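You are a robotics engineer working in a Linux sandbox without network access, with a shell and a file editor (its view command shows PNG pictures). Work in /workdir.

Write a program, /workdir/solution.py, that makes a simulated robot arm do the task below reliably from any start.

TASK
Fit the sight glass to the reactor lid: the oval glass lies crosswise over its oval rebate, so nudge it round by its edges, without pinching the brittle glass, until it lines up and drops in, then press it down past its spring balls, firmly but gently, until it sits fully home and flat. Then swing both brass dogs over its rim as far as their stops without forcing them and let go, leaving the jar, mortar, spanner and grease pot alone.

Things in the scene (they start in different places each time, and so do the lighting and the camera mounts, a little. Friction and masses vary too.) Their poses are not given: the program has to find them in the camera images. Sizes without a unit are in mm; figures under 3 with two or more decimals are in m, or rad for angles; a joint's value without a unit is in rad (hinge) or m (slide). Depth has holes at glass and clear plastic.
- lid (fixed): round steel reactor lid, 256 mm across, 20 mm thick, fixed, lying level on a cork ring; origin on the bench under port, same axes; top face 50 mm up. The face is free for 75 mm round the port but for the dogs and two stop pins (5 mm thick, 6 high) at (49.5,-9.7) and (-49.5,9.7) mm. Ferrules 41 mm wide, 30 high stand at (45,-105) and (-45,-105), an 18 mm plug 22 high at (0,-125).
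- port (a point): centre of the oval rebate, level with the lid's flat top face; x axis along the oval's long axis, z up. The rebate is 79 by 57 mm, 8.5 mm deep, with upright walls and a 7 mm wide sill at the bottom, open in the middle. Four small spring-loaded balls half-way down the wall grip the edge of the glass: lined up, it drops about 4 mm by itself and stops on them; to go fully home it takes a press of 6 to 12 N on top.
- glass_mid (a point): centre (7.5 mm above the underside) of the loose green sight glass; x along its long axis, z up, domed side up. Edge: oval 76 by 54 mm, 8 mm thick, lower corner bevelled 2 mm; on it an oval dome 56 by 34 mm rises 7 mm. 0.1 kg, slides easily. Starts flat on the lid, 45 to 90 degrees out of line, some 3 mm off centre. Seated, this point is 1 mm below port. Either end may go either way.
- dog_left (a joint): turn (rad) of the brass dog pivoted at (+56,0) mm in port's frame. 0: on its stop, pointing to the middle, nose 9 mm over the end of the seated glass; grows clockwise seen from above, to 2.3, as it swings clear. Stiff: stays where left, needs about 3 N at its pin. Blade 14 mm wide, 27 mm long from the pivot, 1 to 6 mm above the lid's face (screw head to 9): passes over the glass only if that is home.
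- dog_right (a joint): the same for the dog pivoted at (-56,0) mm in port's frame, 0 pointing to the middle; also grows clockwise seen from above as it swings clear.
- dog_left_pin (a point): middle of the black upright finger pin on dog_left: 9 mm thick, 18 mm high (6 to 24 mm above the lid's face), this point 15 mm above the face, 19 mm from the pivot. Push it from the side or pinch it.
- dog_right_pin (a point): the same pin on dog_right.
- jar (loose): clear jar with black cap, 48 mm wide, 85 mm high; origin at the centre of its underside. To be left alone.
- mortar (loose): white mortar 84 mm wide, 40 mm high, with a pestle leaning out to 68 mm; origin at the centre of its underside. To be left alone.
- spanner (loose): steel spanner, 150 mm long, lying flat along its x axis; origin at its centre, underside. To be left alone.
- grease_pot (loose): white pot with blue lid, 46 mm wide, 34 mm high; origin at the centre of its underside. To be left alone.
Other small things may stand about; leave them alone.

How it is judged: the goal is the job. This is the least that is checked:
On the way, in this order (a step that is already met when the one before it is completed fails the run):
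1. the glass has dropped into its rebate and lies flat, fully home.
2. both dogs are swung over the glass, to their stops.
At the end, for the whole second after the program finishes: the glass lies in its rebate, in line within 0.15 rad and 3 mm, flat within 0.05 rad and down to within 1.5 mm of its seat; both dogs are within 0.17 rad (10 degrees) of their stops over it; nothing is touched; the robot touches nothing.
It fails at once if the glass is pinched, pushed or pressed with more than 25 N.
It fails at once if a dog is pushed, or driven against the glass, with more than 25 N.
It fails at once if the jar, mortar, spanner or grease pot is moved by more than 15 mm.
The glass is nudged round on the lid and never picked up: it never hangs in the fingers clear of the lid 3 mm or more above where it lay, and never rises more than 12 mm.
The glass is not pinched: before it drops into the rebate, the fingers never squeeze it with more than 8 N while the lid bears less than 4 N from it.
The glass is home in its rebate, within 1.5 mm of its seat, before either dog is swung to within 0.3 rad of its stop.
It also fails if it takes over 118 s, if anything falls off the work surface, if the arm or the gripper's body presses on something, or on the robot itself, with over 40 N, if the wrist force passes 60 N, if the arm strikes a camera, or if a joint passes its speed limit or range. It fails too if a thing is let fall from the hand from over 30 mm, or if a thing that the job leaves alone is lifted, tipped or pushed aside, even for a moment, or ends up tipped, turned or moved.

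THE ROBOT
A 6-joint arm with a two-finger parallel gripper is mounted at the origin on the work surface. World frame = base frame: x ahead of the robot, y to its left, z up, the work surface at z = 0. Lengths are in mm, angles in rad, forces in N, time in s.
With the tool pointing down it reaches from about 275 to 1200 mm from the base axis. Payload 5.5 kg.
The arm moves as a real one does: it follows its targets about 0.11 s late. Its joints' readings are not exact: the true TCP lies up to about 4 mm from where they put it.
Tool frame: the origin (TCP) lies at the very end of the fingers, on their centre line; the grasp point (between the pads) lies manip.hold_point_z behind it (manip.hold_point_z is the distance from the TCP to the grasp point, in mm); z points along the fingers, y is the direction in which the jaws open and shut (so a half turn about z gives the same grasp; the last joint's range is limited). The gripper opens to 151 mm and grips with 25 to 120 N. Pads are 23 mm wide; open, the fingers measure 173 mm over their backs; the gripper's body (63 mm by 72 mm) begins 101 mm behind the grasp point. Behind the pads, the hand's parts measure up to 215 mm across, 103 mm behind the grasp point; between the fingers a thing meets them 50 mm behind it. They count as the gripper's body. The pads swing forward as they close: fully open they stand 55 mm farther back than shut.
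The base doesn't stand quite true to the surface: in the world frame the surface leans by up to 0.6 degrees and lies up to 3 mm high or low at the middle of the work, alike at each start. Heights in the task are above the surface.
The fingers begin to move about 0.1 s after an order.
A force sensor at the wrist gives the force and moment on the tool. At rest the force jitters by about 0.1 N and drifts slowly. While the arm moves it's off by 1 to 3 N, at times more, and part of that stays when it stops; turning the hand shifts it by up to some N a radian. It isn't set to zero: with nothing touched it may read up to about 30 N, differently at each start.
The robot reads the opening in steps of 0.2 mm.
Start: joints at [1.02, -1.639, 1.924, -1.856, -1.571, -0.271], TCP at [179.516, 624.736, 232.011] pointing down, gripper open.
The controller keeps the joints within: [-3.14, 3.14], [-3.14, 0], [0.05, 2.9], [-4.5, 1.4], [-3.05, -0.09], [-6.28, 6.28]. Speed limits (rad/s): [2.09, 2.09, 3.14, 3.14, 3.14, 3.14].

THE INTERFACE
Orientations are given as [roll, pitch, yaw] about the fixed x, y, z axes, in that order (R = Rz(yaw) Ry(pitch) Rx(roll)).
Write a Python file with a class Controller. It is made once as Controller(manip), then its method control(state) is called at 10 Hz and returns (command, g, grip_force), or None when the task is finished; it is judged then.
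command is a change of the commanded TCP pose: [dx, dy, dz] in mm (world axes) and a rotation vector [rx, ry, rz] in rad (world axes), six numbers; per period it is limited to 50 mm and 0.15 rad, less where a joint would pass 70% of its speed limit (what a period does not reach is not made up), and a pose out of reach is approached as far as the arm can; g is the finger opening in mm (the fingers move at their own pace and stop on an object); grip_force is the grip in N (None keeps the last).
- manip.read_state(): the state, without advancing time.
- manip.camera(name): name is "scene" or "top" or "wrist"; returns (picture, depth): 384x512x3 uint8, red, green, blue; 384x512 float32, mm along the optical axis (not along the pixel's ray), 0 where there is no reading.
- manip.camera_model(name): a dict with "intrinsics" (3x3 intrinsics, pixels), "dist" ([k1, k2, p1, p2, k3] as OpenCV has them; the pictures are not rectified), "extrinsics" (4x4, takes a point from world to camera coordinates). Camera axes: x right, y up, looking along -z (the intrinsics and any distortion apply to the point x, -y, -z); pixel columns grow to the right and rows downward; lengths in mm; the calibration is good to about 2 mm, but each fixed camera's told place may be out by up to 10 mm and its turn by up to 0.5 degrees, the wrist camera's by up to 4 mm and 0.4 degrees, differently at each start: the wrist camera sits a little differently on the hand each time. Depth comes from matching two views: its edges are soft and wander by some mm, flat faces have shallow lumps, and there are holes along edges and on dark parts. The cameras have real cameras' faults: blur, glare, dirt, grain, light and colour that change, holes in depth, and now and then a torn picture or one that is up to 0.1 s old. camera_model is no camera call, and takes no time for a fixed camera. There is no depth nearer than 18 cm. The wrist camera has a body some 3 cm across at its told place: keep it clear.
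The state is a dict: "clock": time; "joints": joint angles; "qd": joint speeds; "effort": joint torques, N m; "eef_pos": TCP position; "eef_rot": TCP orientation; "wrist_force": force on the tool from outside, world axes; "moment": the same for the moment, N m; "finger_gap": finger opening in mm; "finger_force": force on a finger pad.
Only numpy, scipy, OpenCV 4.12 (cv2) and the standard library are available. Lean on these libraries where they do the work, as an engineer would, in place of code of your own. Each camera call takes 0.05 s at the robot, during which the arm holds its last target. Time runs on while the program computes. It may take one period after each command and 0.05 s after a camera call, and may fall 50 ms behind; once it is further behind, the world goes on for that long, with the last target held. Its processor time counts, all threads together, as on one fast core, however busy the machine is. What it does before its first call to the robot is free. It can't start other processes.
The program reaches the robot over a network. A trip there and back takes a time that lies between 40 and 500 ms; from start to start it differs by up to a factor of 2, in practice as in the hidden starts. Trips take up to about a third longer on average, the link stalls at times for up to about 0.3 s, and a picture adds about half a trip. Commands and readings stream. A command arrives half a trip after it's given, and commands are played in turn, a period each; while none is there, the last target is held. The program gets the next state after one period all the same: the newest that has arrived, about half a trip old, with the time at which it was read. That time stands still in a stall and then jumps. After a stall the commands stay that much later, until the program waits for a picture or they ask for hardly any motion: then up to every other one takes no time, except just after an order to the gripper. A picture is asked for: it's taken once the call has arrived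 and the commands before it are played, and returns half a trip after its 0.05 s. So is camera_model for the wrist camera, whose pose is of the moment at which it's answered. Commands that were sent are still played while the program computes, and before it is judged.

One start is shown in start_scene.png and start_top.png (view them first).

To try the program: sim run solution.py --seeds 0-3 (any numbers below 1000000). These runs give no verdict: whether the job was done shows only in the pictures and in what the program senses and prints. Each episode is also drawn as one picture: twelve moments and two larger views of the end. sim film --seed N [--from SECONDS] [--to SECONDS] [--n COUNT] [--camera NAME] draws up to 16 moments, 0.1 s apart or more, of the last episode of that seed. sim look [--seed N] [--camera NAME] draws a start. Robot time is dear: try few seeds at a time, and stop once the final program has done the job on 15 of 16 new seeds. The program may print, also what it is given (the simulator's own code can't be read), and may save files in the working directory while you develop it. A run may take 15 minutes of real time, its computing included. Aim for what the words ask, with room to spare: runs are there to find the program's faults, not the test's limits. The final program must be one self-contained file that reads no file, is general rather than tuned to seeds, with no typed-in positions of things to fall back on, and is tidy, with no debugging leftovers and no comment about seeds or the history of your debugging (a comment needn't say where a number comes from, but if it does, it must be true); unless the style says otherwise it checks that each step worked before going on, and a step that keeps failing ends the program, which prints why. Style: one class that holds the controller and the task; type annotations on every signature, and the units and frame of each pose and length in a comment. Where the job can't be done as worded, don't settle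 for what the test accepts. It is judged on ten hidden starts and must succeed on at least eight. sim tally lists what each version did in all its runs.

View /workdir/start_scene.png

View /workdir/start_top.png

```bash
cd /workdir; ls -la; sim --help; sim run --help; sim film --help; sim look --help; nproc; python3 --version
```

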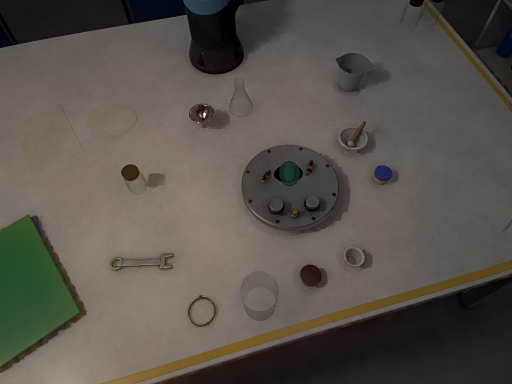

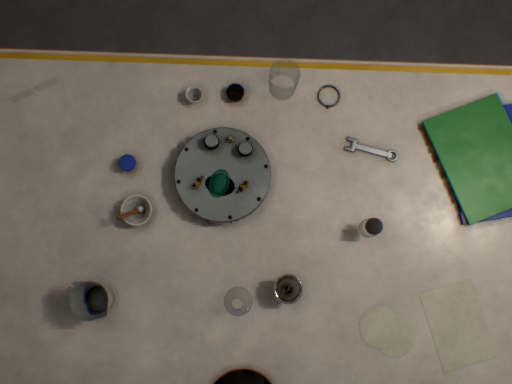

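```text
total 392
drwxr-xr-x  3 agent agent   4096 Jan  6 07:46 .
drwxr-xr-x 23 root  root    4096 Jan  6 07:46 ..
drwxr-xr-x  2 agent agent   4096 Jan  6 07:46 pics
-rw-r--r--  1 agent agent 192944 Jan  1  1970 start_scene.png
-rw-r--r--  1 agent agent 189008 Jan  1  1970 start_top.png
usage: sim [-h] {run,look,film,tally} ...

positional arguments:
  {run,look,film,tally}

options:
  -h, --help            show this help message and exit
usage: sim run [-h] [--seeds SEEDS] [--film] program

positional arguments:
  program

options:
  -h, --help     show this help message and exit
  --seeds SEEDS
  --film
usage: sim film [-h] [--seed SEED] [--from START] [--to STOP] [--n N]
                [--camera CAMERA]

options:
  -h, --help       show this help message and exit
  --seed SEED
  --from START
  --to STOP
  --n N
  --camera CAMERA
usage: sim look [-h] [--seed SEED] [--camera CAMERA]

options:
  -h, --help       show this help message and exit
  --seed SEED
  --camera CAMERA
4
Python 3.13.15
```

```bash
cd /workdir; mkdir -p dev data; cat > dev/probe0.py <<'E'
import numpy as np, pickle, time
class Controller:
    def __init__(s, m):
        s.m=m; s.k=0
        print([a for a in dir(m) if not a.startswith('_')], m.hold_point_z)
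    def control(s, st):
        m=s.m
        print(st)
        d={'st':st}
        for n in ['scene','top','wrist']:
            d[n]=(m.camera(n),m.camera_model(n)); print(n,d[n][1], m.read_state()['clock'])
        pickle.dump(d,open('data/p0_%d.pkl'%(time.time()*1000%1e8),'wb'))
        return None
E
sim run dev/probe0.py --seeds 0-2; ls data pics
```

```text
seed 0: ran (2.45 s)
  peaks (forces smoothed over 0.04 s; joint_speed as a share of its limit): {'wrist_N': 0.03, 'joint_speed': 0.0}
  printed:
    ['Unreachable', 'camera', 'camera_model', 'hold_point_z', 'read_state'] 18.0
    {'clock': 0.0, 'joints': array([ 1.01997659, -1.63871287,  1.92424478, -1.85629131, -1.57079902,
           -0.2710605 ]), 'qd': array([ 1.22943202e-03, -5.98724050e-04, -2.18620946e-03, -7.50319911e-04,
           -1.95472196e-03,  8.04822456e-05]), 'effort': array([-4.35092844e-01, -3.95945020e+01, -4.73391231e+01, -4.59292065e+00,
           -9.54297875e-03,  1.25769526e-02]), 'eef_pos': array([179.51490402, 624.70696219, 231.98798116]), 'eef_rot': array([-3.14158536e+00,  3.63034206e-05,  1.29103709e+00]), 'wrist_force': array([ 2.32165672,  4.32677779, -7.23871232]), 'moment': array([ 0.10978092, -0.13933351, -0.04742893]), 'finger_force': 0.0, 'finger_gap': 150.809}
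    scene {'intrinsics': array([[382.64,   0.  , 258.7 ],
           [  0.  , 382.64, 170.06],
           [  0.  ,   0.  ,   1.  ]]), 'dist': array([ 0.16, -0.22,  0.  ,  0.  ,  0.  ]), 'extrinsics': array([[ 2.67945064e-01,  9.63432819e-01, -1.62662152e-03,
            -1.42021625e+02],
           [-8.27792613e-01,  2.31084641e-01,  5.11233095e-01,
             4.24957977e+02],
           [ 4.92914630e-01, -1.35635879e-01,  8.59440560e-01,
            -1.36097003e+03],
           [ 0.00000000e+00,  0.00000000e+00,  0.00000000e+00,
             1.00000000e+00]])} 0.225
    top {'intrinsics': array([[489.25866667,   0.        , 254.732     ],
           [  0.        , 488.91733333, 195.51066667],
           [  0.        ,   0.        ,   1.        ]]), 'dist': array([0., 0., 0., 0., 0.]), 'extrinsics': array([[-1.01106404e-02, -9.99924938e-01,  6.92052111e-03,
            -1.65189179e+01],
           [ 9.85327693e-01, -8.78337106e-03,  1.70447028e-01,
            -5.71360419e+02],
           [-1.70373448e-01,  8.54230972e-03,  9.85342538e-01,
            -1.21628594e+03],
           [ 0.00000000e+00,  0.00000000e+00,  0.00000000e+00,
             1.00000000e+00]])} 0.5667
    wrist {'intrinsics': array([[313.336,   0.   , 255.58 ],
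           [  0.   , 312.96 , 191.188],
           [  0.   ,   0.   ,   1.   ]]), 'dist': array([-5.400e-02,  6.182e-02,  2.000e-05,  6.900e-04, -2.049e-02]), 'extrinsics': array([[ 9.61278931e-01, -2.75577241e-01, -4.47753336e-06,
             1.50023008e+01],
           [ 2.61511118e-01,  9.12218074e-01, -3.15388842e-01,
            -5.53362923e+02],
           [ 8.69180715e-02,  3.03175478e-01,  9.48962527e-01,
            -6.63973650e+02],
           [ 0.00000000e+00,  0.00000000e+00,  0.00000000e+00,
             1.00000000e+00]])} 1.0583
seed 1: ran (2.53 s)
  peaks (forces smoothed over 0.04 s; joint_speed as a share of its limit): {'wrist_N': 0.03, 'joint_speed': 0.0}
  printed:
    ['Unreachable', 'camera', 'camera_model', 'hold_point_z', 'read_state'] 18.0
    {'clock': 0.0, 'joints': array([ 1.02000489, -1.63868693,  1.92420532, -1.85631947, -1.57079103,
           -0.27098566]), 'qd': array([-1.21365868e-04,  3.53494251e-04, -1.89810756e-03, -1.86442328e-05,
            1.80412691e-03,  1.78487897e-03]), 'effort': array([-4.28242395e-01, -3.96359267e+01, -4.73234880e+01, -4.58822926e+00,
            2.53653828e-02,  2.93586782e-02]), 'eef_pos': array([179.51266695, 624.7432857 , 232.00147555]), 'eef_rot': array([-3.14158882e+00, -6.00963884e-06,  1.29099054e+00]), 'wrist_force': array([ 0.6069084 , -4.22141498, -1.86920546]), 'moment': array([-0.04168008,  0.01777103, -0.04416823]), 'finger_force': 0.0, 'finger_gap': 150.809}
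    scene {'intrinsics': array([[382.64,   0.  , 258.7 ],
           [  0.  , 382.64, 170.06],
           [  0.  ,   0.  ,   1.  ]]), 'dist': array([ 0.16, -0.22,  0.  ,  0.  ,  0.  ]), 'extrinsics': array([[ 3.15844570e-01,  9.48810888e-01,  3.25703939e-04,
            -1.78691421e+02],
           [-8.04559159e-01,  2.67643400e-01,  5.30142972e-01,
             4.18831415e+02],
           [ 5.02918251e-01, -1.67704827e-01,  8.47908205e-01,
            -1.33510771e+03],
           [ 0.00000000e+00,  0.00000000e+00,  0.00000000e+00,
             1.00000000e+00]])} 0.2333
    top {'intrinsics': array([[489.25866667,   0.        , 254.732     ],
           [  0.        , 488.91733333, 195.51066667],
           [  0.        ,   0.        ,   1.        ]]), 'dist': array([0., 0., 0., 0., 0.]), 'extrinsics': array([[-1.97392261e-02, -9.99803864e-01, -1.61146269e-03,
             9.73513747e+00],
           [ 9.83790916e-01, -1.97103528e-02,  1.78232815e-01,
            -5.62042606e+02],
           [-1.78229619e-01,  1.93283547e-03,  9.83987026e-01,
            -1.23351209e+03],
           [ 0.00000000e+00,  0.00000000e+00,  0.00000000e+00,
             1.00000000e+00]])} 0.575
    wrist {'intrinsics': array([[313.336,   0.   , 255.58 ],
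           [  0.   , 312.96 , 191.188],
           [  0.   ,   0.   ,   1.   ]]), 'dist': array([-5.400e-02,  6.182e-02,  2.000e-05,  6.900e-04, -2.049e-02]), 'extrinsics': array([[ 9.61278910e-01, -2.75577317e-01, -4.54990803e-06,
             1.50011740e+01],
           [ 2.61511171e-01,  9.12218071e-01, -3.15388804e-01,
            -5.53363784e+02],
           [ 8.69181508e-02,  3.03175416e-01,  9.48962540e-01,
            -6.63969729e+02],
           [ 0.00000000e+00,  0.00000000e+00,  0.00000000e+00,
             1.00000000e+00]])} 1.125
seed 2: ran (2.71 s)
  peaks (forces smoothed over 0.04 s; joint_speed as a share of its limit): {'wrist_N': 0.03, 'joint_speed': 0.0}
  printed:
    ['Unreachable', 'camera', 'camera_model', 'hold_point_z', 'read_state'] 18.0
    {'clock': 0.0, 'joints': array([ 1.02004298, -1.63868597,  1.92422351, -1.85629395, -1.57082181,
           -0.27096296]), 'qd': array([-0.00036496, -0.00086609,  0.00101212,  0.00076743,  0.00085763,
           -0.00135584]), 'effort': array([-4.34979359e-01, -3.96637728e+01, -4.73403576e+01, -4.59355041e+00,
           -6.67653396e-03, -2.28146393e-02]), 'eef_pos': array([179.48870563, 624.72633423, 231.98565129]), 'eef_rot': array([3.14157879e+00, 4.52946547e-05, 1.29100593e+00]), 'wrist_force': array([-0.17479521, -1.52922294, -6.23776752]), 'moment': array([ 0.04768907,  0.08834333, -0.02211154]), 'finger_force': 0.0, 'finger_gap': 150.809}
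    scene {'intrinsics': array([[382.64,   0.  , 258.7 ],
           [  0.  , 382.64, 170.06],
           [  0.  ,   0.  ,   1.  ]]), 'dist': array([ 0.16, -0.22,  0.  ,  0.  ,  0.  ]), 'extrinsics': array([[ 2.52434227e-01,  9.67508418e-01, -1.42976206e-02,
            -1.26659855e+02],
           [-8.28854078e-01,  2.23834800e-01,  5.12736677e-01,
             4.45769699e+02],
           [ 4.99277356e-01, -1.17581646e-01,  8.58426863e-01,
            -1.35616722e+03],
           [ 0.00000000e+00,  0.00000000e+00,  0.00000000e+00,
             1.00000000e+00]])} 0.3
    top {'intrinsics': array([[489.25866667,   0.        , 254.732     ],
           [  0.        , 488.91733333, 195.51066667],
           [  0.        ,   0.        ,   1.        ]]), 'dist': array([0., 0., 0., 0., 0.]), 'extrinsics': array([[ 1.39536012e-02, -9.99447068e-01,  3.01803767e-02,
            -2.86758816e+01],
           [ 9.84278569e-01,  1.90442334e-02,  1.75593323e-01,
            -5.75522283e+02],
           [-1.76070994e-01,  2.72557388e-02,  9.84000066e-01,
            -1.24146332e+03],
           [ 0.00000000e+00,  0.00000000e+00,  0.00000000e+00,
             1.00000000e+00]])} 0.6833
    wrist {'intrinsics': array([[313.336,   0.   , 255.58 ],
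           [  0.   , 312.96 , 191.188],
           [  0.   ,   0.   ,   1.   ]]), 'dist': array([-5.400e-02,  6.182e-02,  2.000e-05,  6.900e-04, -2.049e-02]), 'extrinsics': array([[ 9.61278964e-01, -2.75577127e-01, -4.48459692e-06,
             1.49977201e+01],
           [ 2.61511016e-01,  9.12218134e-01, -3.15388751e-01,
            -5.53369674e+02],
           [ 8.69180168e-02,  3.03175399e-01,  9.48962558e-01,
            -6.63967584e+02],
           [ 0.00000000e+00,  0.00000000e+00,  0.00000000e+00,
             1.00000000e+00]])} 1.3
3 run
data:
p0_21624789.pkl
p0_21624832.pkl
p0_21624971.pkl

pics:
```

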